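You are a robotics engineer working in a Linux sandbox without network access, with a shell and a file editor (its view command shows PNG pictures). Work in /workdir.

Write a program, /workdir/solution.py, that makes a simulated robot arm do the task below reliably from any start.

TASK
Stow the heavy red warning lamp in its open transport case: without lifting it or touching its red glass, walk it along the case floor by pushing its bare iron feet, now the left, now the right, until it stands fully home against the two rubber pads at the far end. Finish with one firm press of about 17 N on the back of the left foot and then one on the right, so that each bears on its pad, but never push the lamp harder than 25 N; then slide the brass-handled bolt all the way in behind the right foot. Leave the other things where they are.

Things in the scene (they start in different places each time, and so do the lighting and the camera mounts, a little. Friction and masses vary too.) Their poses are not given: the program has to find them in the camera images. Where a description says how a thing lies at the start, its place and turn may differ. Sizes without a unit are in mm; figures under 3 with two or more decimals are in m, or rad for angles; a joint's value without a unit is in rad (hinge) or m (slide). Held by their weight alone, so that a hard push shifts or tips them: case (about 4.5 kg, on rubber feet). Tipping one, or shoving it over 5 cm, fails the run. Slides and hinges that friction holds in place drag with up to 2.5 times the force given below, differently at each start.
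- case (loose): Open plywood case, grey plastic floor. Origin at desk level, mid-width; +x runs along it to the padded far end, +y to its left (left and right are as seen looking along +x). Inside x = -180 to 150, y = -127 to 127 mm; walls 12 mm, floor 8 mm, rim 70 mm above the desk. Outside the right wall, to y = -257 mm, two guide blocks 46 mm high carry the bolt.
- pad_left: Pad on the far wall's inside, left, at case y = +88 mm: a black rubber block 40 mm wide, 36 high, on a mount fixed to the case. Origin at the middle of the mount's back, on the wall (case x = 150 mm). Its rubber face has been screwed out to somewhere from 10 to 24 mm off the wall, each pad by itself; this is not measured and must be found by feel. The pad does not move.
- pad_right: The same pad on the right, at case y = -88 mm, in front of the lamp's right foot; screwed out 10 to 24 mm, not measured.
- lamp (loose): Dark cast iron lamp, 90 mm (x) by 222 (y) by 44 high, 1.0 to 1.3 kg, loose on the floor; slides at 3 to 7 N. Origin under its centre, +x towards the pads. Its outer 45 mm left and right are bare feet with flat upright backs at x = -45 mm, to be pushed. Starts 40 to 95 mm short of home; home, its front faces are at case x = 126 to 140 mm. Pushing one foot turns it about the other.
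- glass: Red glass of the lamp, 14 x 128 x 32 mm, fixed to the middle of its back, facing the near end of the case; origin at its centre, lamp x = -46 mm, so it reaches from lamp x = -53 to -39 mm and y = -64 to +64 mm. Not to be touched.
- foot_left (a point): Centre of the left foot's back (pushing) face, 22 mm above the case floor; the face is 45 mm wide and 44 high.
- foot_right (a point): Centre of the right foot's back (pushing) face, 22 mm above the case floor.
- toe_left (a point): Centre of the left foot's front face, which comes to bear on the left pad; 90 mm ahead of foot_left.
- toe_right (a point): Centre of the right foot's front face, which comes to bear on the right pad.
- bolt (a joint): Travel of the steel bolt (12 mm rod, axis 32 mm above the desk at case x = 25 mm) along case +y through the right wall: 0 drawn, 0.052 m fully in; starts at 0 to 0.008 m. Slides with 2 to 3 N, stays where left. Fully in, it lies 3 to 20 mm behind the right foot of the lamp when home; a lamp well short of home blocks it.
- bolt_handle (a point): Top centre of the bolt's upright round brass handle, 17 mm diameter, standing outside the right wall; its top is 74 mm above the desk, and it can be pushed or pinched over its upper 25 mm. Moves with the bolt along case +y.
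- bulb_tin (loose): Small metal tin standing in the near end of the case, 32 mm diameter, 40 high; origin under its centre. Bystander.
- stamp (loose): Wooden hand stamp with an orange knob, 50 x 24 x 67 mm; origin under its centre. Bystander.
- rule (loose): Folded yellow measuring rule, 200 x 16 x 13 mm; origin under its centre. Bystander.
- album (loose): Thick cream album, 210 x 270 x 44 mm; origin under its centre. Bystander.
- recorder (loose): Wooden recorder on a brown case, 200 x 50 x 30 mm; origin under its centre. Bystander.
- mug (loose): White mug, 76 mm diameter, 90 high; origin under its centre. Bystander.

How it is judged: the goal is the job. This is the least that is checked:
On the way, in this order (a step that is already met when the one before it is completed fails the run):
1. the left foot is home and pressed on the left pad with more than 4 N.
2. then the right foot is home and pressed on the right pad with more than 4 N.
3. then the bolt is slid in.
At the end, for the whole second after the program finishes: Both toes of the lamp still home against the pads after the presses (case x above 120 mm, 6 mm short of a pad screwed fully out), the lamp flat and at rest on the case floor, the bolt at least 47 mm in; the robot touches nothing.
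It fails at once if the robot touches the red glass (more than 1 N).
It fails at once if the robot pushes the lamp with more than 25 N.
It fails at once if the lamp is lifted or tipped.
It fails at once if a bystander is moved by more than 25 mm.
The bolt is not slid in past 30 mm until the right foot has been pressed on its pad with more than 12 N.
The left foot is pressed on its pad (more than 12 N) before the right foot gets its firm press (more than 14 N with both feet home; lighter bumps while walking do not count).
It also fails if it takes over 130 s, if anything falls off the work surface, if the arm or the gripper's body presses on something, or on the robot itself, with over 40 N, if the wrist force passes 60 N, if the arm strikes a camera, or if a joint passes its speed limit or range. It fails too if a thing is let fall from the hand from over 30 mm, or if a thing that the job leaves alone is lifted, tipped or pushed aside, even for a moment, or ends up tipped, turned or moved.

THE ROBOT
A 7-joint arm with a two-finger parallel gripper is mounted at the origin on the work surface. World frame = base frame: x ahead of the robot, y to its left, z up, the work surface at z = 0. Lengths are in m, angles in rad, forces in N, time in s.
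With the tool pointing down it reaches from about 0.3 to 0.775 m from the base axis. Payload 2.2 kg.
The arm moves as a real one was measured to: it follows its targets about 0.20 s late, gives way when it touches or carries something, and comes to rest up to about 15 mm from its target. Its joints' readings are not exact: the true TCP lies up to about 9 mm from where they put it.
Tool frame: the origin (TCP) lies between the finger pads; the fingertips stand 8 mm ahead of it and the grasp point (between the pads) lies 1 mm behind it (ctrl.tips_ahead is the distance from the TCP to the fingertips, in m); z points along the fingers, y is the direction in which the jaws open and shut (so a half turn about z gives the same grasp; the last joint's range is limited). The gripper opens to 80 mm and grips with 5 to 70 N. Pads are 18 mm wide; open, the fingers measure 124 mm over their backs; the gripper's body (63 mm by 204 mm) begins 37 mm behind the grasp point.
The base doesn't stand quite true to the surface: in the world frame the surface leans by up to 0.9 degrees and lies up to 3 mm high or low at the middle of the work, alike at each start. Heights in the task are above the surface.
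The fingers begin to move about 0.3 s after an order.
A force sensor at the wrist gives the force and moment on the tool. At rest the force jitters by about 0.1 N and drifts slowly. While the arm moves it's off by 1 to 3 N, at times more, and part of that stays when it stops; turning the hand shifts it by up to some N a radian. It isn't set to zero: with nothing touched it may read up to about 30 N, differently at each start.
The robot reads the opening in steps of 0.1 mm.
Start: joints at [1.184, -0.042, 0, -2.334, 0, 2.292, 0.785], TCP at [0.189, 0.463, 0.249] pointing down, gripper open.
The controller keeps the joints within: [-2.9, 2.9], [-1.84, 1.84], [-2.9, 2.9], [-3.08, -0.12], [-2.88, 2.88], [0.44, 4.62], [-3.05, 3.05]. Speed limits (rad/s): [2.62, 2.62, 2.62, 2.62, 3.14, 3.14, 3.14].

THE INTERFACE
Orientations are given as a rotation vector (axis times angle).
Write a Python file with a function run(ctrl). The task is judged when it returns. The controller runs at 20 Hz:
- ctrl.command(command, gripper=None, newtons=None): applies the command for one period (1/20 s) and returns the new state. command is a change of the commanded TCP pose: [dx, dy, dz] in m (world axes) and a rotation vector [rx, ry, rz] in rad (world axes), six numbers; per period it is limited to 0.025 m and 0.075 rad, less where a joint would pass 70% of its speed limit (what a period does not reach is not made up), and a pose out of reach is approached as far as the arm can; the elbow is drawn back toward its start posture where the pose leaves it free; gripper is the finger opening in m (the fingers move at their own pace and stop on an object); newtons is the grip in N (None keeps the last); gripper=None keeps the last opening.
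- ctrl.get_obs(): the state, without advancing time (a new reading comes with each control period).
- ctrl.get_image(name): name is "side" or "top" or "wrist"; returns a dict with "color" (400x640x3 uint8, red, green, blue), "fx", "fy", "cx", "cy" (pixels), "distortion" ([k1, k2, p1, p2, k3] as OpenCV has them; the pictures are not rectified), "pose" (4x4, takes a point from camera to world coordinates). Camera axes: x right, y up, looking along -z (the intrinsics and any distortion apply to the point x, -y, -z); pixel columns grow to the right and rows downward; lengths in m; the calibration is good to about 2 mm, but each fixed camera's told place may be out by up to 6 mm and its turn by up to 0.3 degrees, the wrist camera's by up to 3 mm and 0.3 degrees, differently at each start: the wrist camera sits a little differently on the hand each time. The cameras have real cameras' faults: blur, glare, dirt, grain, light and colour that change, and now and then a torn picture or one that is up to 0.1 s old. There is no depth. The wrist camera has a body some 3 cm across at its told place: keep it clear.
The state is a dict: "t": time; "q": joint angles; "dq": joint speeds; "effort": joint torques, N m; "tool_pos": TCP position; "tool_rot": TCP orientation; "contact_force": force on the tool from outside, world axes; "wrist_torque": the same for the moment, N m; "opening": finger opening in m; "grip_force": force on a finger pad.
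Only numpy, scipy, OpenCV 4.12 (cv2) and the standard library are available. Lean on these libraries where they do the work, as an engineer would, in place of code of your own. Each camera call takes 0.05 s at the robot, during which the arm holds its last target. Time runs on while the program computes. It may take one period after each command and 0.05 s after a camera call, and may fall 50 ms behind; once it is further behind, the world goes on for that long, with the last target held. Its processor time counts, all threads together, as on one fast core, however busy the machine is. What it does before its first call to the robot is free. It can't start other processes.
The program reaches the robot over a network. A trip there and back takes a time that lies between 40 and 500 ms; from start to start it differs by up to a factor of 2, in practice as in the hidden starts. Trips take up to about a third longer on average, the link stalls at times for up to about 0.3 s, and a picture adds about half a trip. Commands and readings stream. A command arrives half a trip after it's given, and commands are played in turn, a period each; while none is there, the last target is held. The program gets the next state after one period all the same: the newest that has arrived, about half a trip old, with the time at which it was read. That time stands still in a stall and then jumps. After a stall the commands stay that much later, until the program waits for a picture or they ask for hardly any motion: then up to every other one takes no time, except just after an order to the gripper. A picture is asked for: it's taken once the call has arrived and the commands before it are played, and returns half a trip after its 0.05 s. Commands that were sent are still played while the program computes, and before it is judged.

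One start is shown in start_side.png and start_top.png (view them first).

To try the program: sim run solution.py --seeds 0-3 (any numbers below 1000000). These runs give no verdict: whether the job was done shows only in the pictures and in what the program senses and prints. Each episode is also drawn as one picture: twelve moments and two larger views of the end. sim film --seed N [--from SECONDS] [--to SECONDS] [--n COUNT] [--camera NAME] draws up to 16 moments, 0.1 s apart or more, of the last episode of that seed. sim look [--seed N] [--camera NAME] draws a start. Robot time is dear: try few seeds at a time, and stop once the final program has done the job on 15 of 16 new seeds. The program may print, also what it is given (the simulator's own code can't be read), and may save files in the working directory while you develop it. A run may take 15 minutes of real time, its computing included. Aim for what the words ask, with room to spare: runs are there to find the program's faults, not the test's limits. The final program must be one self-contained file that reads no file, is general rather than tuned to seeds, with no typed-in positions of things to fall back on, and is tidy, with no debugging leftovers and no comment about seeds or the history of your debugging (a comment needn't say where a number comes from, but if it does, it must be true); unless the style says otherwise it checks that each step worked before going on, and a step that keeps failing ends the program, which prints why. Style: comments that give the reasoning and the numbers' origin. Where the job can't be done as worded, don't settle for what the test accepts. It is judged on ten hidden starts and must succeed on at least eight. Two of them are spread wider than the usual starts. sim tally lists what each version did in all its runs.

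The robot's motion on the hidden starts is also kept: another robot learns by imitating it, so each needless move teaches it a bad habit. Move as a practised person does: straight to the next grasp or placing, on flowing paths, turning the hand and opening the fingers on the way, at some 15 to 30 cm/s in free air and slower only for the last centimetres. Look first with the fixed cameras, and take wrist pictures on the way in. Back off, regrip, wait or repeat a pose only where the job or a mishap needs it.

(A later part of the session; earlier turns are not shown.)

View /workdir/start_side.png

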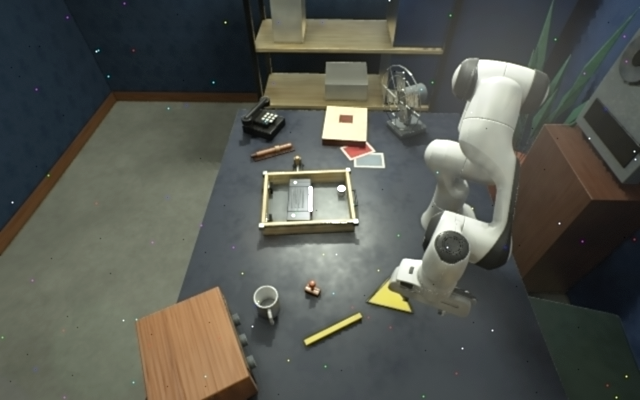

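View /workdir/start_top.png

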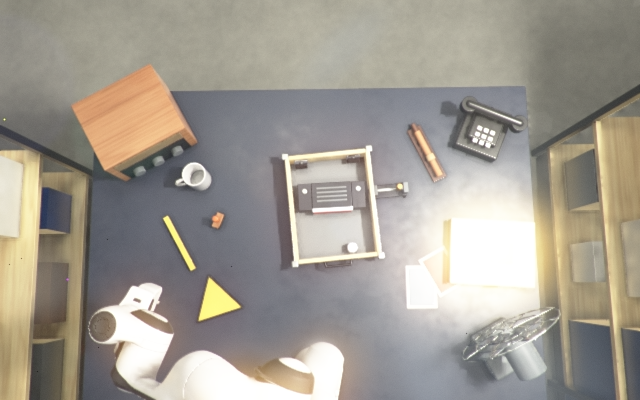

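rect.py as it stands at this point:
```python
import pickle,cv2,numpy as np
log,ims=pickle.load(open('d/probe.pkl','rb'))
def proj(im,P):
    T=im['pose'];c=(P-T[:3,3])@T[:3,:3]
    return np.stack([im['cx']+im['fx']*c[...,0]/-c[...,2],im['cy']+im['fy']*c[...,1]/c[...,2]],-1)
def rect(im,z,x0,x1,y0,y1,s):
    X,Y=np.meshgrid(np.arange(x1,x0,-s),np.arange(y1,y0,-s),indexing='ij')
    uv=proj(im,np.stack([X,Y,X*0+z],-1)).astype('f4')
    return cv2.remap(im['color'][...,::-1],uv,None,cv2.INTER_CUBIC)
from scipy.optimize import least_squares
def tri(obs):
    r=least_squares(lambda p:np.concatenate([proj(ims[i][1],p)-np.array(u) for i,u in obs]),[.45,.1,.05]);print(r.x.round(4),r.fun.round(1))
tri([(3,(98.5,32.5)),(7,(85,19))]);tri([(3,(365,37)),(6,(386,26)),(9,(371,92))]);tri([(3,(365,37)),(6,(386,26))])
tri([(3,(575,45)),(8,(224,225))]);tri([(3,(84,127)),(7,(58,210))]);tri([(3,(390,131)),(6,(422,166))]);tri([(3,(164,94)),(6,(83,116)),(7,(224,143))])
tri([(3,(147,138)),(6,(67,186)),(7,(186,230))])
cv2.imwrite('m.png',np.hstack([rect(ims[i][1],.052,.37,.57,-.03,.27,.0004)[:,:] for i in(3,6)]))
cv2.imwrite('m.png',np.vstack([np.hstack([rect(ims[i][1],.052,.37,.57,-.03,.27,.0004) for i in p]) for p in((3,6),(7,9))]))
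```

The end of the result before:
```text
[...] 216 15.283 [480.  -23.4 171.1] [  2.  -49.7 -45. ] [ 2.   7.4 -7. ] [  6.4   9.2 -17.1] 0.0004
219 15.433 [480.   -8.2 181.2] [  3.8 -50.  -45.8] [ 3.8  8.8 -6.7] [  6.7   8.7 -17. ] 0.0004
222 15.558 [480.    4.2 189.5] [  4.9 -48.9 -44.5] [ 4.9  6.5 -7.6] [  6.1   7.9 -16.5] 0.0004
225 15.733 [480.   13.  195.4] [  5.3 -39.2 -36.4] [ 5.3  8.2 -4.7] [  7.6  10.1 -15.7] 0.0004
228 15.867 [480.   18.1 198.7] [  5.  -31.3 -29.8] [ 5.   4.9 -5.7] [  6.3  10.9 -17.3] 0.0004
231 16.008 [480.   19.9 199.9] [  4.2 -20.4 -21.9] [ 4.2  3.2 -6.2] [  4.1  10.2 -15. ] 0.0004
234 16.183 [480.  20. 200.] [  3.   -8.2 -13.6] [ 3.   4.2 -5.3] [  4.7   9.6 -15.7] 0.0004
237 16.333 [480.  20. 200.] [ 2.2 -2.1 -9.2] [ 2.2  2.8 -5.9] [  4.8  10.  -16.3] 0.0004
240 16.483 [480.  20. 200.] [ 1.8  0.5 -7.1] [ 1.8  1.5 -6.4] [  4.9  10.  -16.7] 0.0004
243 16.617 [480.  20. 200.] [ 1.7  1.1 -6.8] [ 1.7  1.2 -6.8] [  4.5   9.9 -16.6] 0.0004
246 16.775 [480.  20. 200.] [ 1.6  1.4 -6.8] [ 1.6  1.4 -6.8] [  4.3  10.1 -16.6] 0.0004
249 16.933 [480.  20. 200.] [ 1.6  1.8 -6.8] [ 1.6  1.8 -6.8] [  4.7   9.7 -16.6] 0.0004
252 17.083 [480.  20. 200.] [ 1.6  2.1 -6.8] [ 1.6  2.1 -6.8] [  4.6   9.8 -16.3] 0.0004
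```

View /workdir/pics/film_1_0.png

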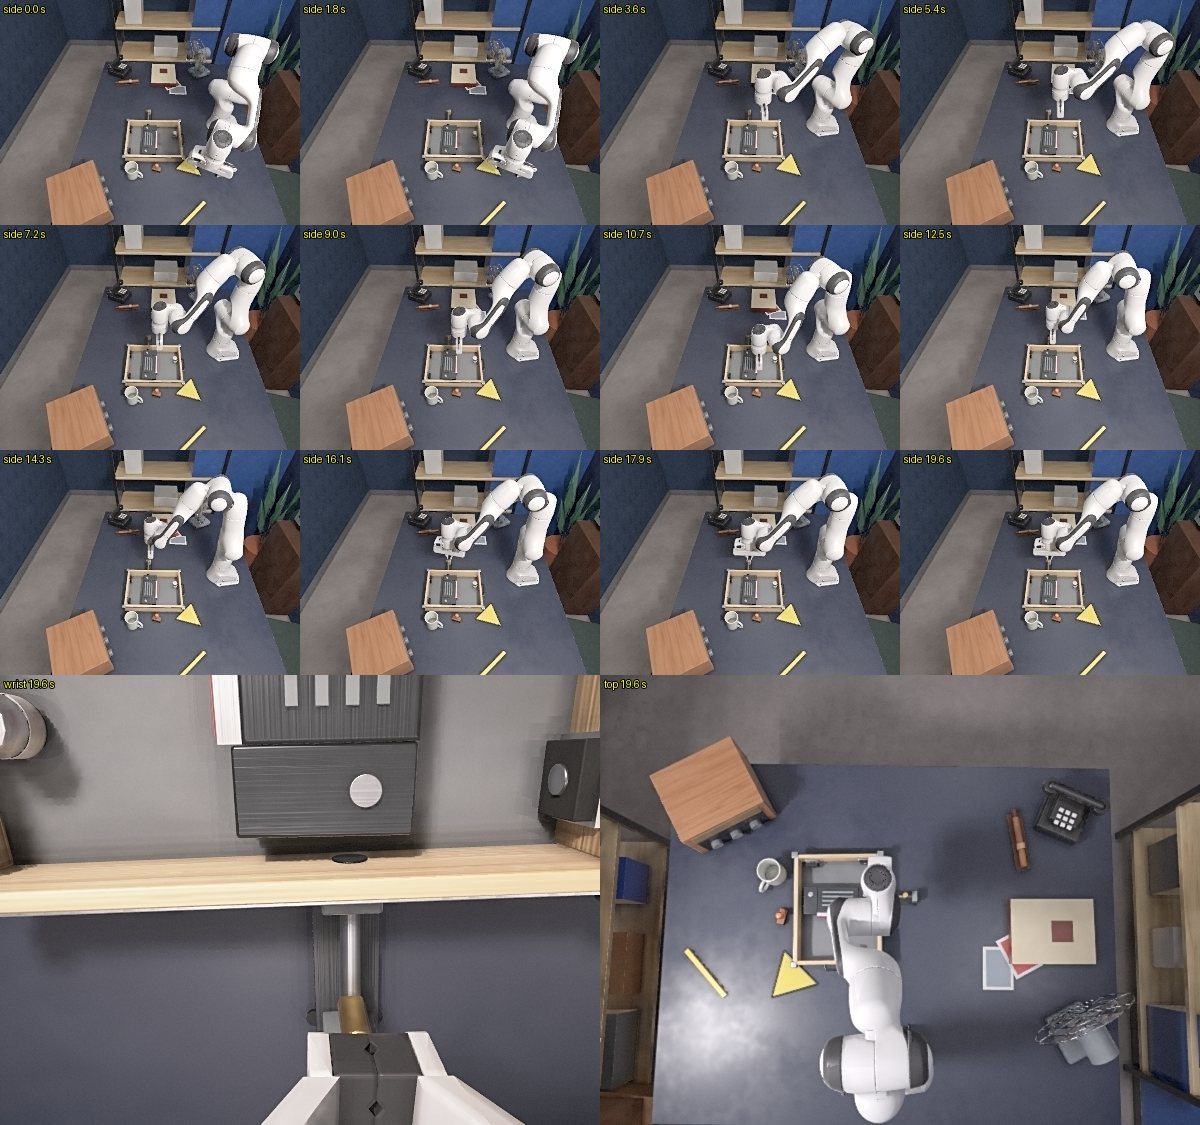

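```bash
cd /workdir; cat > dyn.py <<'E'
import pickle,numpy as np
from scipy.spatial.transform import Rotation as R
np.set_printoptions(precision=3,suppress=True,linewidth=200)
DH=[(0,.333,0),(0,0,-90),(0,.316,90),(.0825,0,90),(-.0825,.384,-90),(0,0,90),(.088,0,90)]
def fk(q):
    T=np.eye(4);Z=[];O=[]
    for (a,d,al),t in zip(DH,q):
        A=np.eye(4);A[:3,:3]=R.from_euler('XZ',[np.radians(al),t]).as_matrix();A[:3,3]=[a,0,0]+A[:3,2]*d
        T=T@A;Z.append(T[:3,2]);O.append(T[:3,3])
    p=T[:3,3]+T[:3,2]*.2104
    Z=np.array(Z);return p,np.vstack([np.cross(Z,p-np.array(O)).T,Z.T])
if __name__=='__main__':
  log,ims=pickle.load(open('d/probe.pkl','rb'))
  for i in (63,102,141,192,252):
    c,o=log[i];p,J=fk(o['q']);yaw=1.57 if i==252 else 0
    r=R.from_euler('z',yaw)*R.from_euler('x',np.pi)
    e=np.r_[o['tool_pos']-c,(R.from_rotvec(o['tool_rot'])*r.inv()).as_rotvec()]
    print((p-o['tool_pos'])*1e3,np.linalg.pinv(J)@e*1e3,np.sign(o['q']-log[i-25][1]['q']))
  for i in range(105,252,4):
    o=log[i][1];print(i,o['dq'],o['effort'])
E
python3 dyn.py
```

```text
[-0.008 -0.002  0.8  ] [ -0.381 -11.646  -1.672 -21.401  -6.151  20.153 -12.833] [-1.  1.  1.  1. -1. -1.  1.]
[0.01  0.018 0.8  ] [ -2.297   1.974   3.881   4.866 -30.438 -20.559  30.315] [-1.  1.  1. -1.  1.  1. -1.]
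[0.007 0.012 0.8  ] [ -1.615 -12.362  -6.372 -10.6   -21.871 -15.466 -10.154] [1. 1. 1. 1. 1. 1. 1.]
[-0.006  0.012  0.8  ] [ 10.417 -10.041  -8.087 -19.586 -26.017  20.38   27.021] [-1.  1. -1.  1.  1. -1. -1.]
[-0.006 -0.01   0.8  ] [ 0.859 15.748  0.987 -4.336 16.879 27.709  8.678] [ 1. -1.  1. -1. -1. -1. -1.]
105 [-0.004  0.     0.003 -0.002  0.003 -0.002  0.001] [ -0.834 -23.295   0.541  18.085   1.689   3.009  -0.394]
109 [-0.     0.001  0.001  0.003 -0.    -0.002  0.002] [ -0.846 -23.298   0.544  18.088   1.694   3.018  -0.406]
113 [-0.016  0.002  0.027  0.002  0.005  0.004 -0.   ] [ -0.733 -23.047   0.706  17.993   1.688   3.028  -0.374]
117 [ 0.     0.087  0.124 -0.001  0.06   0.126  0.003] [  0.29  -21.499   1.214  17.286   1.629   2.99    0.138]
121 [ 0.017  0.247  0.212 -0.004  0.046  0.269  0.154] [  1.465 -22.109   1.044  17.715   1.599   2.987   0.449]
125 [ 0.158  0.373  0.149  0.102 -0.002  0.254  0.291] [  0.463 -24.975   0.15   17.981   1.631   3.05    0.392]
129 [ 0.082  0.254  0.048  0.12  -0.001  0.107  0.134] [ -0.239 -27.381  -0.271  17.235   1.52    3.066   0.37 ]
133 [-0.003  0.068 -0.002  0.052  0.001  0.008  0.009] [  0.278 -27.881   0.262  16.853   1.457   3.058   0.388]
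137 [-0.001  0.002 -0.001  0.009  0.003  0.001 -0.   ] [  0.297 -27.323   0.256  16.709   1.464   2.969   0.394]
141 [ 0.001  0.002  0.002 -0.002  0.001  0.002  0.002] [  0.299 -27.361   0.257  16.769   1.457   2.995   0.41 ]
145 [ 0.002  0.003 -0.     0.001 -0.001  0.001 -0.002] [  0.293 -27.378   0.251  16.777   1.456   2.981   0.409]
149 [-0.001 -0.001  0.    -0.002  0.001  0.    -0.   ] [  0.299 -27.36    0.234  16.764   1.463   2.956   0.407]
153 [ 0.001  0.001  0.002 -0.001  0.002  0.001 -0.002] [  0.057 -27.372   0.02   16.734   1.493   2.981   0.391]
157 [-0.053 -0.001 -0.056 -0.001  0.     0.001 -0.002] [ -2.237 -27.594  -1.843  16.027   1.537   2.903  -0.349]
161 [-0.312  0.    -0.183  0.003  0.038 -0.001 -0.497] [ -2.926 -28.102  -2.535  15.056   1.721   2.775  -0.5  ]
165 [-0.434 -0.003 -0.229  0.001  0.055  0.002 -0.687] [ -1.235 -28.518  -1.211  15.432   1.573   2.695  -0.423]
169 [-0.521  0.001 -0.247  0.044  0.083 -0.002 -0.822] [ -0.934 -28.267  -1.051  17.101   1.572   2.482  -0.408]
173 [-0.464  0.061 -0.139  0.19   0.078 -0.069 -0.661] [  0.645 -27.015   0.08   16.997   1.469   1.699  -0.345]
177 [-0.279  0.113 -0.016  0.19   0.042 -0.079 -0.337] [  1.018 -28.054   0.186  17.044   1.475   1.721  -0.345]
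181 [-0.05   0.07   0.001  0.072  0.005 -0.017 -0.057] [  0.189 -29.194   0.308  17.336   1.49    1.74   -0.369]
185 [-0.021  0.013  0.049  0.008 -0.     0.001 -0.001] [ -1.135 -29.471  -0.451  17.658   1.435   1.793  -0.293]
189 [-0.052  0.001  0.053  0.001  0.001  0.002 -0.001] [ -1.178 -29.43   -0.47   17.66    1.223   1.799  -0.284]
193 [-0.056  0.001  0.05   0.003 -0.001 -0.001 -0.001] [ -0.984 -29.474  -0.287  17.658   1.033   1.784  -0.29 ]
197 [-0.     0.002  0.003  0.     0.001  0.004 -0.004] [ -1.02  -29.58   -0.163  17.665   0.731   1.805  -0.225]
201 [-0.004  0.001  0.005  0.     0.     0.001 -0.002] [ -1.086 -29.561  -0.14   17.673   0.719   1.818  -0.229]
205 [-0.033  0.     0.047  0.003  0.    -0.    -0.037] [ -0.903 -29.834   0.022  17.697   0.387   1.767  -0.436]
209 [-0.04   0.     0.095  0.017 -0.001 -0.026 -0.295] [ -0.754 -30.918   0.224  17.762  -0.036   1.763  -0.452]
213 [-0.031 -0.035  0.155  0.02  -0.    -0.07  -0.633] [ -0.696 -32.523   0.365  17.892  -0.596   1.751  -0.417]
217 [-0.01  -0.141  0.191  0.001 -0.046 -0.145 -0.923] [ -0.826 -32.241   0.385  17.998  -0.746   1.756  -0.378]
221 [-0.001 -0.196  0.217 -0.004 -0.035 -0.192 -1.14 ] [ -0.633 -31.039   0.326  17.962  -0.728   1.7    -0.355]
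225 [ 0.004 -0.198  0.2   -0.    -0.006 -0.191 -1.197] [  0.319 -29.808   0.181  18.39   -0.694   1.688  -0.314]
229 [ 0.081 -0.165  0.109 -0.001 -0.001 -0.159 -1.042] [  0.402 -28.934   0.215  18.978  -0.625   1.685  -0.291]
233 [ 0.091 -0.113  0.045 -0.001  0.001 -0.107 -0.726] [  0.088 -28.204  -0.063  19.555  -0.515   1.68   -0.281]
237 [ 0.059 -0.051 -0.003  0.002  0.001 -0.052 -0.362] [  0.134 -27.845  -0.036  19.851  -0.495   1.691  -0.305]
241 [ 0.013 -0.011  0.001 -0.001 -0.    -0.011 -0.1  ] [  0.42  -27.912  -0.268  19.948  -0.545   1.681  -0.36 ]
245 [ 0.     0.     0.001 -0.001  0.003 -0.003 -0.016] [  0.615 -28.034  -0.477  20.007  -0.563   1.708  -0.395]
249 [ 0.009  0.001 -0.001  0.     0.001  0.    -0.001] [  0.656 -28.036  -0.873  19.975  -0.554   1.702  -0.4  ]
```

```bash
cd /workdir; cat > vis.py <<'E'
import cv2
import numpy as np
from scipy.optimize import least_squares
from scipy.spatial.transform import Rotation

MM = 1e-3

# ---- Geometry from the task description (case frame, lamp frame) ----
RIM_Z = 70 * MM
INSIDE_X, INSIDE_Y, WALL = (-180 * MM, 150 * MM), 127 * MM, 12 * MM
LAMP_TOP = 52 * MM                      # 8 mm floor + 44 mm lamp
LAMP_HALF_X, LAMP_HALF_Y = 45 * MM, 111 * MM
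GLASS_HALF_Y = 64 * MM
PAD_FACE = (126 * MM, 140 * MM)         # nearest and farthest a pad's face can be
BOLT_X, BOLT_TRAVEL = 25 * MM, 52 * MM
HANDLE_TOP, HANDLE_RADIUS = 74 * MM, 8.5 * MM


class Failure(Exception):
    """A step that cannot be completed; the message says why."""


# ======================= Frames =======================

def frame(x=0.0, y=0.0, z=0.0, yaw=0.0, pitch=0.0, roll=0.0):
    T = np.eye(4)
    T[:3, :3] = Rotation.from_euler("ZYX", [yaw, pitch, roll]).as_matrix()
    T[:3, 3] = x, y, z
    return T


def apply(T, points):
    return np.asarray(points) @ T[:3, :3].T + T[:3, 3]


def yaw_of(T):
    return np.arctan2(T[1, 0], T[0, 0])


# ======================= Edge models =======================
# A model is a table of points on edges in one level plane, one row each: x, y, the unit normal
# towards the brighter side, and 1 if that side is sure to be the brighter one (else 0).

def line(a, b, normal, signed=1, step=4 * MM):
    count = max(2, int(np.hypot(*np.subtract(b, a)) / step))
    points = np.linspace(a, b, 2 * count + 1)[1::2]
    return np.hstack([points, np.tile([*normal, signed], (count, 1))])


def disc(x, y, radius, count=24):
    a = np.linspace(0, 2 * np.pi, count, endpoint=False)
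    return np.c_[x + radius * np.cos(a), y + radius * np.sin(a), -np.cos(a), -np.sin(a), np.ones(count)]


def rim_model():
    """Both edges of the pale rim, stopping short of the metal corner caps."""
    x0, x1 = INSIDE_X
    cap, step, rows = 12 * MM, 8 * MM, []
    for out, sign in ((0.0, 1), (WALL, -1)):
        for side in (1, -1):
            y = side * (INSIDE_Y + out)
            rows.append(line((x0 + cap, y), (x1 - cap, y), (0, side * sign), step=step))
            x = (x1 if side > 0 else x0) + side * out
            rows.append(line((x, cap - INSIDE_Y), (x, INSIDE_Y - cap), (side * sign, 0), step=step))
    return np.vstack(rows)


def lamp_model():
    """The lamp's top. Its markings were measured in wrist pictures: four pale 100 x 6 mm stripes
    and a bright 16 mm stud on each foot. The feet's outline may be darker or, in glare, brighter
    than the floor."""
    rows = []
    for x in np.array([-15, -1, 13, 27]) * MM:
        for side in (1, -1):
            rows.append(line((x + side * 3 * MM, -48 * MM), (x + side * 3 * MM, 48 * MM), (-side, 0), step=8 * MM))
            rows.append(line((x - 2 * MM, side * 50 * MM), (x + 2 * MM, side * 50 * MM), (0, -side), step=1 * MM))
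    for side in (1, -1):
        inner, outer = side * 66 * MM, side * LAMP_HALF_Y
        rows.append(disc(20 * MM, side * 88.5 * MM, 8 * MM))
        rows.append(line((-LAMP_HALF_X, inner), (-LAMP_HALF_X, outer), (-1, 0), 0, step=2 * MM))
        rows.append(line((-LAMP_HALF_X, outer), (LAMP_HALF_X, outer), (0, side), 0))
        rows.append(line((-38 * MM, inner), (LAMP_HALF_X, inner), (0, side), 0))
    return np.vstack(rows)


RIM, LAMP, HANDLE = rim_model(), lamp_model(), disc(0, 0, HANDLE_RADIUS, 32)


# ======================= Vision =======================

class Picture:
    """One camera picture, in which edge models are searched for and fitted."""

    def __init__(self, shot, wrist):
        self.pose = np.asarray(shot["pose"])
        self.focal = np.array([shot["fx"], shot["fy"]])
        self.centre = np.array([shot["cx"], shot["cy"]])
        self.distortion = shot["distortion"]
        # Red carries the contrast of wood and brass against the desk; the median removes hot
        # pixels, and the logarithm makes edges in shadow count as much as those in full light.
        colour = cv2.medianBlur(shot["color"], 3).astype(np.float32)
        self.grey = np.log(20 + 0.6 * colour[..., 0] + 0.4 * colour[..., 1])
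        if wrist:
            self.grey[305:, 255:500] = np.nan       # the closed fingers

    def project(self, points):
        c = (points - self.pose[:3, 3]) @ self.pose[:3, :3]
        x, y = c[..., 0] / -c[..., 2], c[..., 1] / c[..., 2]
        k1, k2, p1, p2, k3 = self.distortion
        r2 = x * x + y * y
        radial = 1 + r2 * (k1 + r2 * (k2 + r2 * k3))
        return self.centre + self.focal * np.stack([x * radial + 2 * p1 * x * y + p2 * (r2 + 2 * x * x),
                                                    y * radial + 2 * p2 * x * y + p1 * (r2 + 2 * y * y)], -1)

    def sample(self, points):
        """Brightness at a 2-D grid of world points; NaN where they are not in view."""
        return cv2.remap(self.grey, self.project(points).astype(np.float32), None, cv2.INTER_LINEAR,
                         borderMode=cv2.BORDER_CONSTANT, borderValue=np.nan)

    def search(self, model, plane, reach, yaws, cell):
        """Best placing of the model in the xy plane of the frame `plane`, within +-reach (x, y) of
        its origin. Returns that frame and the mean agreement of edge directions (at most 1)."""
        size = np.ceil(np.abs(model[:, :2]).max(0) / cell + np.abs(model[:, :2]).max() / cell
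                       * np.sin(np.abs(yaws).max()) + 1).astype(int)
        slack = np.ceil(np.array(reach) / cell).astype(int)
        nx, ny = size + slack
        grid = np.stack(np.meshgrid(np.arange(-nx, nx + 1), np.arange(-ny, ny + 1), [0], indexing="ij"), -1)
        flat = cv2.GaussianBlur(self.sample(apply(plane, grid[:, :, 0] * cell)), (5, 5), 0.9)
        gradient = np.nan_to_num(np.stack(np.gradient(flat), -1))
        # Saturating the gradient lets a faint true edge count nearly as much as a glaring one.
        gradient /= np.sqrt((gradient ** 2).sum(-1, keepdims=True) + 0.04 ** 2)
        best = (-np.inf, None)
        for yaw in yaws:
            turn = frame(yaw=yaw)[:2, :2]
            corners = np.round(model[:, :2] @ turn.T / cell).astype(int) + size
            score = np.zeros(2 * slack + 1, np.float32)
            for (i, j), normal, signed in zip(corners, (model[:, 2:4] @ turn.T).astype(np.float32), model[:, 4]):
                patch = gradient[i:i + score.shape[0], j:j + score.shape[1]]
                agreement = patch[..., 0] * normal[0] + patch[..., 1] * normal[1]
                score += agreement if signed else np.abs(agreement)
            if score.max() > best[0]:
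                x, y = (np.unravel_index(score.argmax(), score.shape) - slack) * cell
                best = score.max(), plane @ frame(x, y, 0, yaw)
        return best[1], best[0] / len(model)

    def fit(self, model, start, spread, reaches):
        """Refine the frame `start` by pulling the model on to the nearest edges, looked for within
        each of `reaches` in turn. `spread` is how far x, y, z, yaw, pitch and roll may be out.
        Returns the frame and the share of the edge points in view that agree with it."""
        points = np.c_[model[:, :2], np.zeros(len(model))]
        normals = np.c_[model[:, 2:4], np.zeros(len(model))]
        spread, change = np.array(spread), np.zeros(6)
        for reach in reaches:
            T = start @ frame(*change * spread)
            offsets = np.linspace(-reach, reach, 41)
            profile = self.sample(apply(T, points[:, None] + offsets[:, None] * normals[:, None]))
            step = offsets[1] - offsets[0]
            slope = np.gradient(gaussian_filter1d(profile, 0.4 * MM / step, axis=1), step / MM, axis=1)
            slope = np.where(model[:, 4:] > 0, slope, np.abs(slope))
            in_view = np.isfinite(slope).all(1)
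            peak = np.nan_to_num(slope).argmax(1)
            found = in_view & (np.nan_to_num(slope).max(1) > 0.02) & (peak > 0) & (peak < 40)
            if found.sum() < 12:
                return start, 0.0
            p, n = points[found], normals[found]
            seen = self.project(apply(T, p + offsets[peak[found], None] * n))
            # Only the distance across an edge is measured; `across` turns pixels into mm of it.
            at = self.project(apply(T, p))
            along = self.project(apply(T, p + np.cross(n, [0, 0, MM]))) - at
            across = along[:, ::-1] * [1, -1]
            across /= (across * (self.project(apply(T, p + n * MM)) - at)).sum(1, keepdims=True)

            def misfit(c):
                return np.r_[(across * (self.project(apply(start @ frame(*c * spread), p)) - seen)).sum(1), c]

            solution = least_squares(misfit, change, loss="cauchy", f_scale=reach / MM / 3, max_nfev=12)
            change = solution.x
        return start @ frame(*change * spread), (np.abs(solution.fun[:-6]) < 1.2).sum() / in_view.sum()
E
sed -i 's/^from scipy.optimize/from scipy.ndimage import gaussian_filter1d\nfrom scipy.optimize/' vis.py
cat > t1.py <<'E'
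from vis import *
import pickle,time
np.set_printoptions(precision=1,suppress=True)
log,ims=pickle.load(open('d/probe.pkl','rb'))
def ps(T): return np.r_[T[:3,3]*1e3,np.degrees(Rotation.from_matrix(T[:3,:3]).as_euler('ZYX'))]
def draw(shot,pic,L):
    I=cv2.resize(shot['color'][...,::-1],None,fx=1.5,fy=1.5)
    for M,T in L:
        for u in pic.project(apply(T,np.c_[M[:,:2],M[:,0]*0])): cv2.circle(I,tuple(np.round((u+.5)*1.5-.5).astype(int).tolist()),1,(0,0,255),-1)
    return I
if __name__=='__main__':
  for f in [f'pics/look_{i}.png' for i in range(6,0,-1)]+['start_top.png',None]:
    s=dict(ims[0][1])
    if f:s['color']=cv2.imread(f)[...,::-1].copy()
    t=time.time();p=Picture(s,False);T,sc=p.search(RIM,frame(.52,0,RIM_Z),(.2,.3),np.radians(np.arange(-40,41,2)),.004);print(ps(T),sc,time.time()-t)
  s=ims[3][1];p=Picture(s,True);t=time.time()
  T,sc=p.search(RIM,T,(.03,.03),np.radians(np.arange(-3,3.1,1)),.003);print(ps(T),sc,time.time()-t)
  T,sc=p.fit(RIM,T,[.02,.02,.02,.05,.01,.01],[.008,.005,.003,.002]);print(ps(T),sc,time.time()-t)
  C=T@frame(z=-RIM_Z)
  L,sc=p.search(LAMP,C@frame(.02,0,LAMP_TOP),(.06,.02),np.radians(np.arange(-14,14.1,1.4)),.0015);print(ps(np.linalg.inv(C)@L),sc,time.time()-t)
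  L,sc=p.fit(LAMP,L,[.01,.01,.01,.05,.002,.002],[.003,.002]);print(ps(np.linalg.inv(C)@L),sc,time.time()-t)
  H,sc=p.search(HANDLE,C@frame(.025,-.21,HANDLE_TOP),(.008,.03),[0],.001);print(ps(np.linalg.inv(C)@H),sc,time.time()-t)
  out=[draw(s,p,[(RIM,T),(LAMP,L),(HANDLE,H)])]
  for i in (6,7,9):
    s=ims[i][1];p=Picture(s,True)
    L2,sc=p.search(LAMP,L,(.015,.012),np.radians(np.arange(-6,6.1,1.)),.001)
    L2,s2=p.fit(LAMP,L2,[.01,.01,.005,.05,.002,.002],[.003,.002]);print(ps(np.linalg.inv(C)@L2),sc,s2)
    out.append(draw(s,p,[(RIM,T),(LAMP,L2),(HANDLE,H)]))
  cv2.imwrite('m.png',np.vstack([np.hstack(out[:2]),np.hstack(out[2:])]))
E
python3 t1.py
```

View /workdir/m.png

```text
[504. -60.  70.   0.   0.   0.] 0.88793504 0.8619961738586426
[484.  68.  70.  -8.   0.   0.] 0.95448506 0.7849030494689941
[528. -32.  70.   2.   0.   0.] 0.96781987 0.8171017169952393
[552.   0.  70.  -8.   0.   0.] 0.96683174 0.7639632225036621
[540.  44.  70.  10.   0.   0.] 0.9598441 0.8101418018341064
[456. 168.  70.   2.   0.   0.] 0.9414984 0.7390978336334229
[536. -88.  70.   6.   0.   0.] 0.91366416 0.7939944267272949
[456. 168.  70.   2.   0.   0.] 0.9415079 0.7824950218200684
[462.1 165.2  70.    0.    0.    0. ] 0.36655283 0.03626894950866699
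[468.5 163.1  79.9   1.2  -1.1  -0.3] 0.7883211678832117 0.1797349452972412
[11.   1.5 52.  -1.4  0.   0. ] 0.8769709 0.4039034843444824
[11.4  1.3 48.9 -1.2 -0.1  0. ] 0.8389261744966443 0.4824373722076416
[  24. -215.   74.   -0.    0.    0.] 0.78685594 0.48618197441101074
[ 8.9  2.9 51.3 -1.1 -4.3  0.6] 0.66152745 0.956140350877193
[ 7.5  4.9 51.4 -0.7 -3.9  0. ] 0.5489646 0.9359605911330049
[11.3 -0.5 47.3 -0.8 -0.1  0. ] 0.3180443 0.8715596330275229
```

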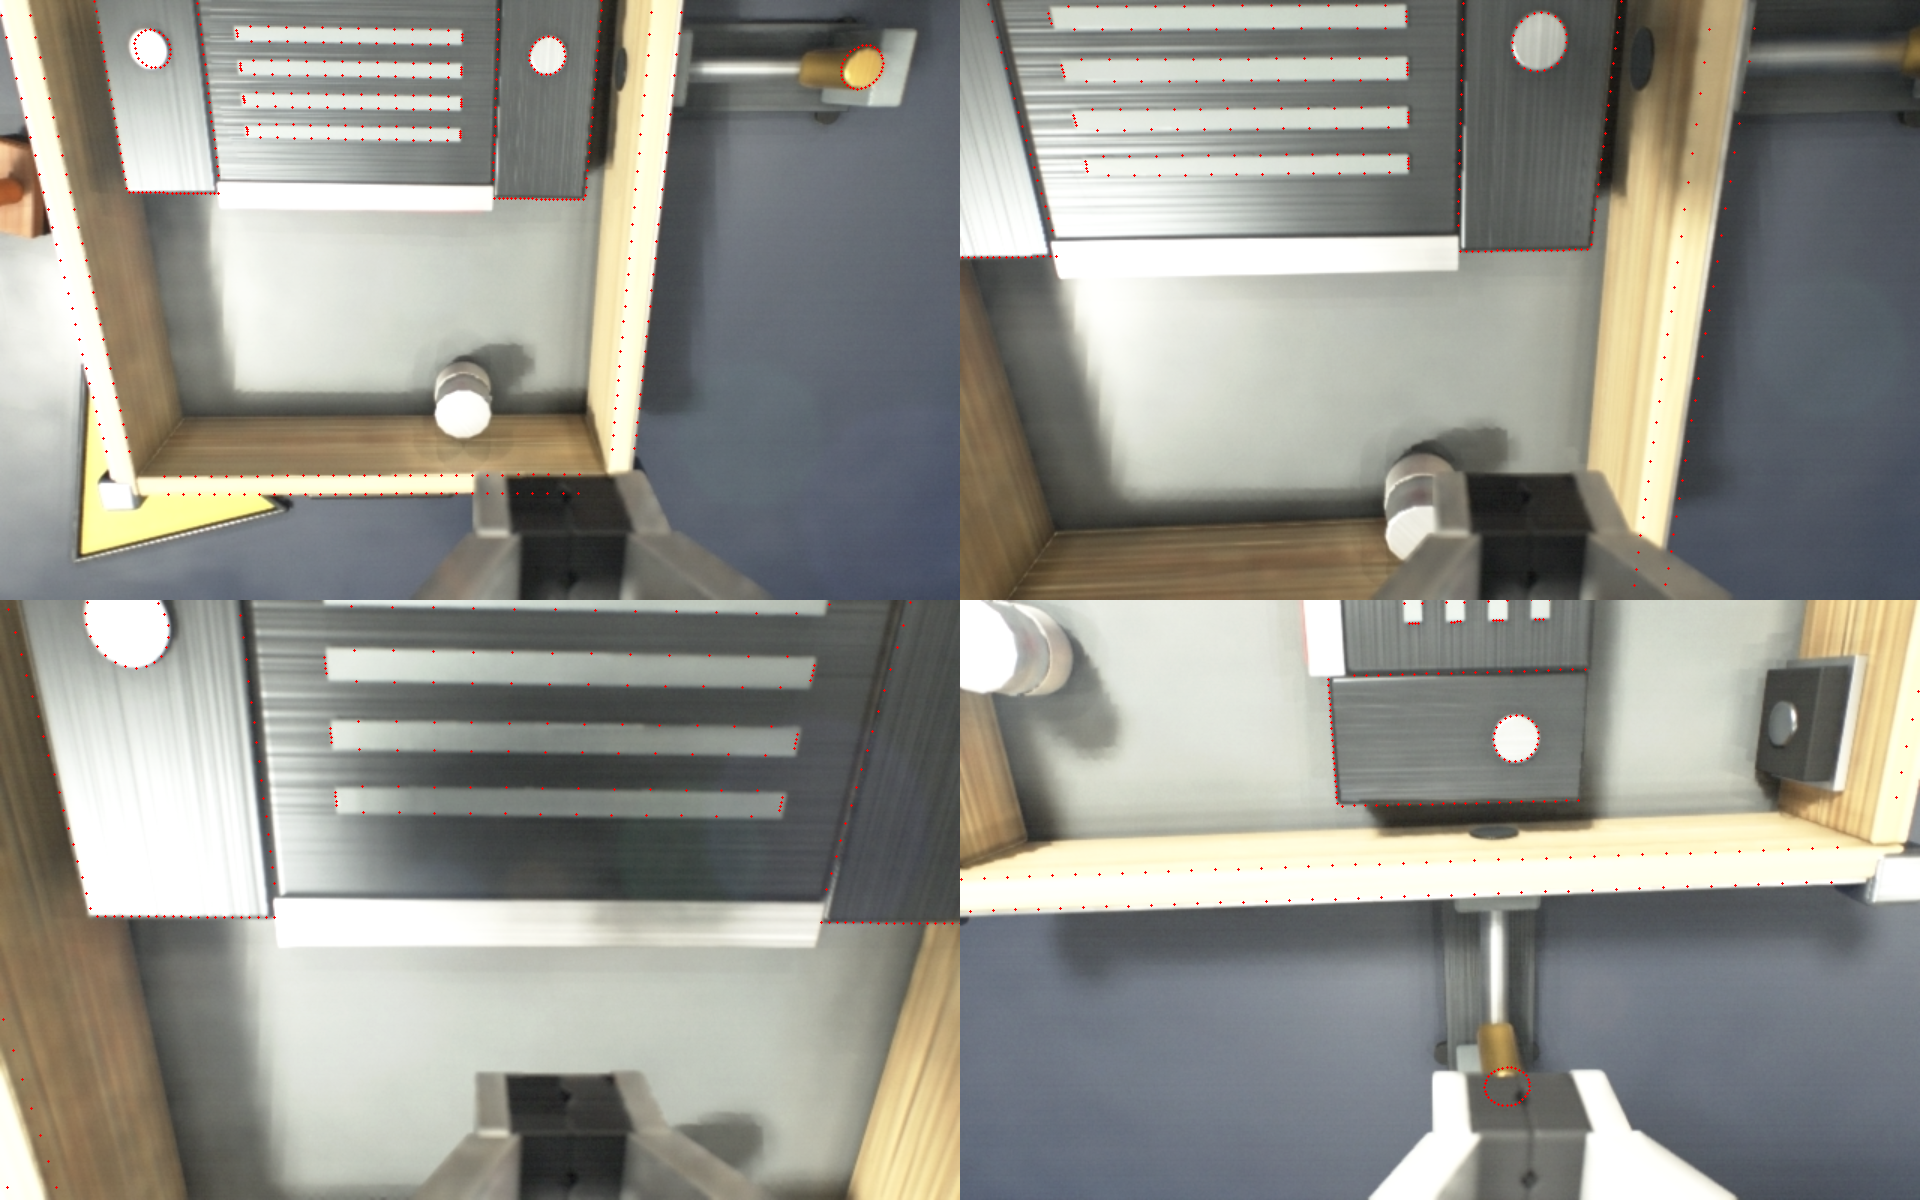

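```bash
cd /workdir; python3 - <<'E'
s=open('vis.py').read()
s=s.replace('''                return np.r_[(across * (self.project(apply(start @ frame(*c * spread), p)) - seen)).sum(1), c]

            solution = least_squares(misfit, change, loss="cauchy", f_scale=reach / MM / 3, max_nfev=12)
            change = solution.x
        return start @ frame(*change * spread), (np.abs(solution.fun[:-6]) < 1.2).sum() / in_view.sum()
''','''                return (across * (self.project(apply(start @ frame(*c * spread), p)) - seen)).sum(1)

            def cost(c):
                # Points on a wrong edge are discounted (Cauchy). Points on one edge share their
                # errors, so the prior is weighted up against them.
                e, scale = misfit(c), reach / MM / 3
                return np.r_[np.sign(e) * scale * np.sqrt(np.log1p((e / scale) ** 2)), 2 * c]

            change = least_squares(cost, change, max_nfev=10).x
        return start @ frame(*change * spread), (np.abs(misfit(change)) < 1.2).sum() / in_view.sum()
''')
open('vis.py','w').write(s)
E
cat > mot.py <<'E'


# ======================= Motion =======================
DT = 0.05
ARM_LAG = 0.25
STIFFNESS = 1500.0
FINGER_HALF_X, FINGER_HALF_Y = 9 * MM, 14 * MM
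PUSH_Z = 35 * MM
PUSH_Y = 91 * MM
HOP_Z = 72 * MM
STANDOFF = 20 * MM
MAX_LEAD = 32 * MM
PUSH_SPEED = 0.045
DOWN = Rotation.from_euler("x", np.pi)
LEFT, RIGHT = 1, -1
NAME = {LEFT: "left", RIGHT: "right"}


def timed_path(points, radius, speed, end_speed, accel=0.6):
    """Positions, one per period, along a polyline with its corners rounded."""
    points = np.array(points, float)
    curve, u = [points[:1]], np.linspace(0, 1, 25)[:, None]
    for a, b, c in zip(points, points[1:], points[2:]):
        enter, leave = (b + (p - b) * min(0.5, radius / np.linalg.norm(p - b)) for p in (a, c))
        curve.append((1 - u) ** 2 * enter + 2 * u * (1 - u) * b + u ** 2 * leave)
    curve = np.vstack(curve + [points[-1:]])
    length = np.r_[0, np.cumsum(np.linalg.norm(np.diff(curve, axis=0), axis=1))]
    s = np.linspace(0, length[-1], max(5, int(length[-1] / MM)))
    curve, ds = np.stack([np.interp(s, length, c) for c in curve.T], 1), s[1]
    bend = np.linalg.norm(np.gradient(np.gradient(curve, ds, axis=0), ds, axis=0), axis=1)
    v = np.minimum(speed, np.sqrt(accel / (bend + 1e-6)))
    v[0], v[-1] = 0.0, end_speed
    v = np.sqrt((v ** 2 + 2 * accel * np.abs(s[:, None] - s)).min(1))
    t = np.r_[0, np.cumsum(2 * ds / (v[1:] + v[:-1]))]
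    ticks = np.linspace(0, t[-1], int(np.ceil(t[-1] / DT)) + 1)[1:]
    return np.stack([np.interp(ticks, t, c) for c in curve.T], 1)


class Hand:
    def __init__(self, ctrl):
        self.ctrl, self.obs = ctrl, ctrl.get_obs()
        self.case = np.eye(4)
        self.turn = Rotation.from_rotvec(self.obs["tool_rot"])
        self.tcp = np.array(self.obs["tool_pos"])
        self.sent = [self.tcp + self.turn.apply([0, 0, ctrl.tips_ahead])]
        self.aims = list(self.sent)
        self.forces = [np.array(self.obs["contact_force"])]
        self.zero = self.forces[0]
        self.trim = np.zeros(3)
        self.trips = []

    def local(self, point):
        return (point - self.case[:3, 3]) @ self.case[:3, :3]

    @property
    def aim(self):
        return self.local(self.aims[-1])

    @property
    def tip(self):
        ahead = Rotation.from_rotvec(self.obs["tool_rot"]).apply([0, 0, self.ctrl.tips_ahead])
        return self.local(self.obs["tool_pos"] + ahead)

    @property
    def force(self):
        return (self.zero - np.mean(self.forces[-3:], 0)) @ self.case[:3, :3]

    def felt(self, history):
        trip = int(round(np.median(self.trips) / DT))
        back = np.arange(trip, trip + int(2 * ARM_LAG / DT) + 1)
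        return self.local(np.array([history[max(0, len(history) - 1 - i)] for i in back]))

    def step(self, aim, turn=None, servo=(1, 1, 1)):
        steady = np.ptp(self.felt(self.aims), axis=0) < 12 * MM
        error = self.felt(self.sent).mean(0) - self.tip - self.trim
        self.trim = np.clip(self.trim + 0.12 * error * steady * servo, -15 * MM, 15 * MM)
        turn = self.turn if turn is None else turn
        target = apply(self.case, aim + self.trim)
        tcp = target - turn.apply([0, 0, self.ctrl.tips_ahead])
        self.obs = self.ctrl.command(np.r_[tcp - self.tcp, (turn * self.turn.inv()).as_rotvec()], gripper=0.0, newtons=20)
        self.tcp, self.turn = tcp, turn
        self.aims.append(apply(self.case, aim))
        self.sent.append(target)
        self.forces.append(np.array(self.obs["contact_force"]))

    def move(self, points, radius=30 * MM, speed=0.25, end_speed=0.0, roll=0.0):
        start = self.aim + self.trim
        self.trim = np.zeros(3)
        path = timed_path([start, *points], radius, speed, end_speed)
        first = self.turn
        swing = (Rotation.from_euler("ZX", [yaw_of(self.case), roll]) * DOWN * first.inv()).as_rotvec()
        for i, aim in enumerate(path, 1):
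            u = i / len(path)
            self.step(aim, Rotation.from_rotvec(swing * u * u * (3 - 2 * u)) * first, servo=(0, 0, 0))

    def tare(self):
        self.zero = np.median(self.forces[-14:], 0)

    def hold(self, seconds):
        for _ in range(round(seconds / DT)):
            self.step(self.aim, servo=(0, 0, 0))

    def look(self, camera):
        before = self.ctrl.get_obs()["t"]
        shot = self.ctrl.get_image(camera)
        self.obs = self.ctrl.get_obs()
        took = self.obs["t"] - before
        self.trips.append(np.clip((took - DT) / 1.5, 0.04, 0.5))
        return Picture(shot, camera == "wrist")

    def push(self, goal, axis, force=None, reach=0.0, dwell=0.0):
        start, aim, speed, held = self.aim, self.aim, PUSH_SPEED, 0.0
        servo = np.ones(3)
        servo[axis] = 0
        for _ in range(int(15 / DT)):
            f = self.force
            if f[axis] > 22:
                raise Failure("force")
            if force is None:
                limit = goal[axis]
                if limit - aim[axis] < 0.2 * MM:
                    return
            else:
                held = held + DT if f[axis] > force - 1 else 0.0
                if held > dwell:
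                    return
                limit = max(self.felt(self.aims)[:, axis].mean(), goal[axis]) + (force - f[axis]) / STIFFNESS
                if aim[axis] > goal[axis] + reach + force / 400:
                    raise Failure("nothing felt")
            speed = np.clip((limit - aim[axis]) / (2 * DT), -0.02, PUSH_SPEED)
            s = aim[axis] + speed * DT
            share = np.clip((s - start[axis]) / max(goal[axis] - start[axis], 5 * MM), 0, 1)
            aim = start + share * (goal - start)
            aim[axis] = s
            if f[axis] > 6:
                servo[:] = 0
                self.trim[2] += 0.1 * (-1.0 - f[2]) / STIFFNESS
            self.step(aim, servo=servo)
        raise Failure("timeout")


# ======================= The job =======================

def toe_x(lamp, side):
    return apply(lamp, [LAMP_HALF_X, side * 88.5 * MM, 0])[0]


def finger_at(lamp, side, gap=0.0):
    x, y, _ = apply(lamp, [-LAMP_HALF_X - gap, side * PUSH_Y, 0])
    return np.array([x - FINGER_HALF_X - FINGER_HALF_Y * abs(np.sin(yaw_of(lamp))), np.clip(y, -0.1, 0.1), PUSH_Z])


def walked(lamp, side, toe):
    other = toe_x(lamp, -side)
    yaw = np.arcsin(side * (other - toe) / (177 * MM))
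    y = lamp[1, 3] - np.clip(lamp[1, 3], -3 * MM, 3 * MM)
    return frame((toe + other) / 2 - LAMP_HALF_X * np.cos(yaw), y, LAMP_TOP, yaw)


def find_lamp(hand, picture, guess, reach, turn):
    found, score = picture.search(LAMP, hand.case @ guess, reach, np.arange(-turn, turn + 0.01, 0.025), 1.25 * MM)
    found, share = picture.fit(LAMP, found, [0.01, 0.01, 0.005, 0.05, 0.003, 0.003], [3 * MM, 2 * MM])
    lamp = np.linalg.inv(hand.case) @ found
    print("lamp", np.round(lamp[:3, 3] / MM, 1), np.degrees(yaw_of(lamp)).round(1), "guess", np.round(guess[:2, 3] / MM, 1), np.degrees(yaw_of(guess)).round(1), score, share, 'toes', toe_x(lamp, 1).round(4), toe_x(lamp, -1).round(4), 'tip', (hand.tip/MM).round(1))
    return frame(*lamp[:2, 3], LAMP_TOP, yaw_of(lamp))


def go_behind(hand, lamp, side, first=False):
    landing = finger_at(lamp, side, STANDOFF)
    above = np.r_[landing[:2], HOP_Z]
    if first:
        route = [above + [0, 0, 0.03]]
    else:
        clear = hand.tip - [10 * MM, 0, 0]
        clear[1:] = (hand.aim + hand.trim)[1:]
        route = [clear, np.r_[clear[0] - 8 * MM, clear[1], HOP_Z], above]
    hand.move(route + [landing, finger_at(lamp, side, 10 * MM)], end_speed=PUSH_SPEED)
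    hand.tare()


def stow(ctrl):
    hand = Hand(ctrl)
    rim, score = hand.look("top").search(RIM[::2], frame(0.52, 0, RIM_Z), (0.2, 0.3), np.radians(np.arange(-40, 41, 2)), 4 * MM)
    print("top", rim[:3, 3], score)
    hand.case = rim @ frame(z=-RIM_Z)
    hand.move([[-0.02, 0, 0.25]], roll=-0.12)
    hand.hold(0.3)
    picture = hand.look("wrist")
    rim, score = picture.search(RIM, rim, (0.03, 0.03), np.radians(np.arange(-3, 3.1)), 3 * MM)
    rim, share = picture.fit(RIM, rim, [0.02, 0.02, 0.02, 0.05, 0.01, 0.01], np.array([8, 5, 3, 2]) * MM)
    print("rim", rim[:3, 3], Rotation.from_matrix(rim[:3, :3]).as_euler("ZYX", True), score, share)
    hand.case = rim @ frame(z=-RIM_Z)
    lamp = find_lamp(hand, picture, frame(0.02, 0, LAMP_TOP), (0.06, 0.02), 0.2)
    handle, score = picture.search(HANDLE, hand.case @ frame(BOLT_X, -0.21, HANDLE_TOP), (0.006, 0.03), [0], MM)
    handle = hand.local(handle[:3, 3])
    print("handle", handle, score)

    home = np.mean(PAD_FACE)
    strokes = int(np.ceil((home - (toe_x(lamp, LEFT) + toe_x(lamp, RIGHT)) / 2) / MAX_LEAD))
    first = True
    for remaining in range(strokes, -1, -1):
        side = LEFT if remaining % 2 else RIGHT
        go_behind(hand, lamp, side, first)
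        first = False
        if remaining > 1:
            other = toe_x(lamp, -side)
            goal = walked(lamp, side, other + (home - other) / remaining)
            hand.push(finger_at(goal, side) + [4 * MM, 0, 0], 0)
        else:
            goal = walked(lamp, side, PAD_FACE[0] - 2 * MM)
            hand.push(finger_at(goal, side), 0, 9.0, 20 * MM)
            goal = walked(lamp, side, toe_x(goal, side) + hand.tip[0] - finger_at(goal, side)[0])
        lamp = find_lamp(hand, hand.look("wrist"), goal, (0.012, 0.012), 0.1)
    for side in (LEFT, RIGHT):
        go_behind(hand, lamp, side)
        hand.push(finger_at(lamp, side), 0, 17.5, 20 * MM, 0.4)
        print("press", hand.force, hand.tip)
        lamp = find_lamp(hand, hand.look("wrist"), lamp, (0.012, 0.012), 0.1)

    touch = np.array([handle[0], handle[1] - HANDLE_RADIUS - FINGER_HALF_Y, 57 * MM])
    clear = np.r_[hand.tip[0] - 10 * MM, (hand.aim + hand.trim)[1:]]
    landing = touch - [0, 20 * MM, 0]
    hand.move([clear, np.r_[clear[0] - 5 * MM, clear[1], 0.102], np.r_[landing[:2], 0.102], landing, touch - [0, 8 * MM, 0]], end_speed=PUSH_SPEED)
    hand.tare()
    hand.push(touch + [0, 42 * MM, 0], 1, 12.0, 15 * MM, 0.2)
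    print("bolt", hand.force, hand.tip, hand.tip - touch)
    clear = hand.tip - [0, 12 * MM, 0]
    hand.move([clear, np.r_[clear[:2], 0.14]])
    hand.hold(0.3)
    h2, score = hand.look("wrist").search(HANDLE, hand.case @ frame(BOLT_X, -0.18, HANDLE_TOP), (0.006, 0.04), [0], MM)
    print("handle", hand.local(h2[:3, 3]), score)


def run(ctrl):
    try:
        stow(ctrl)
    except Failure as failure:
        print("Stopped:", failure)
E
cat > rec.py <<'E'


import pickle, glob
_run=run
_H=[]
_init=Hand.__init__
def _i(self,c): _H.append(self); _init(self,c)
Hand.__init__=_i
def run(ctrl):
    log=[];ims=[]
    class P:
        tips_ahead=ctrl.tips_ahead
        def get_obs(s): return ctrl.get_obs()
        def command(s,c,**k):
            o=ctrl.command(c,**k);h=_H[-1]
            import sys
            log.append(dict(o=o,c=np.array(c),case=h.case,aim=h.aims[-1],sent=h.sent[-1],zero=h.zero,fn=sys._getframe(2).f_code.co_name));return o
        def get_image(s,n):
            im=ctrl.get_image(n);ims.append((n,im,ctrl.get_obs(),len(log),_H[-1].case));return im
    try:_run(P())
    finally:
        f='/workdir/d/run_%.0f_%.0f.pkl'%tuple(abs(ims[0][1]['pose'][:2,3])*1e5)
        pickle.dump((log,ims),open(f,'wb'));print(f,'trips',np.round(_H[-1].trips,2))
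E
cat > show.py <<'E'
import pickle,sys,numpy as np
from scipy.spatial.transform import Rotation as R
np.set_printoptions(precision=1,suppress=True,linewidth=200,floatmode='fixed')
log,ims=pickle.load(open(sys.argv[1],'rb'))
a,b,st=map(int,sys.argv[2:5])
for i,l in list(enumerate(log))[a:b:st]:
    C=l['case'];L=lambda p:(p-C[:3,3])@C[:3,:3]*1e3;o=l['o'];r=R.from_rotvec(o['tool_rot'])
    print(i,l['fn'],'%.2f'%o['t'],'aim',L(l['aim']),'trim',L(l['sent'])-L(l['aim']),'tip',L(o['tool_pos']+r.apply([0,0,.008])),'F',(l['zero']-o['contact_force'])@C[:3,:3],'tilt',np.degrees(r.apply([0,0,1])@C[:3,:2]))
E
cat vis.py mot.py rec.py > dbg.py; sim run dbg.py --seeds 1
```

```text
seed 1: ran (61.44 s, 0.2 s of it while the program computed)
  peaks (forces smoothed over 0.04 s; joint_speed as a share of its limit): {'wrist_N': 29.08, 'joint_speed': 0.19}
  printed:
    top [0.544 0.036 0.07 ] 0.945354
    rim [0.55802999 0.02612105 0.07744259] [ 9.6773076  -0.76433662 -0.02978289] 0.4022786 1.0
    lamp [11.3 -1.7 52. ] -0.7 guess [20.  0.] 0.0 0.90454245 0.8973509933774835 toes 0.0574 0.0552 tip [-33.1  12.8 240.5]
    handle [ 0.021 -0.193  0.074] 0.52599055
    lamp [16.3  3.5 53.4] -8.5 guess [23.6  0. ] -8.4 0.16781898 0.9523809523809523 toes 0.0738 0.0477 tip [-21.2  96.5  37.3]
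    lamp [38.1  2.4 51.4] 7.4 guess [44.2  0.5] 9.6 0.21398784 0.8314606741573034 toes 0.0713 0.0941 tip [  1.  -96.4  35.7]
    lamp [61.7  0.2 52.4] -9.5 guess [63.4  0. ] -9.0 0.13386653 0.9411764705882353 toes 0.1207 0.0915 tip [22.  97.6 35.1]
    lamp [78.7  1.8 51.2] 4.4 guess [80.8  0. ] 3.3 0.22729616 0.8255813953488372 toes 0.1168 0.1304 tip [ 31.6 -92.3  35.3]
    press [16.7051211  -1.28942761 -1.42508666] [0.02578971 0.09059583 0.03828405]
    lamp [80.4  1.6 51.5] 0.7 guess [78.7  1.8] 4.4 0.1700291 0.9846153846153847 toes 0.1242 0.1265 tip [25.8 90.6 38.3]
    press [16.79626784  2.42875943 -1.42273841] [ 0.03307703 -0.09227767  0.0380086 ]
    lamp [82.9  1.5 51.2] 2.4 guess [80.4  1.6] 0.7 0.2256351 0.8222222222222222 toes 0.1241 0.1316 tip [ 33.1 -92.3  38. ]
    Stopped: nothing felt
    /workdir/d/run_29584_2394.pkl trips [0.21 0.35 0.36 0.36 0.37 0.35 0.34 0.34]
seed 1 drawn, picture: /workdir/pics/film_2_1.png
1 run
```

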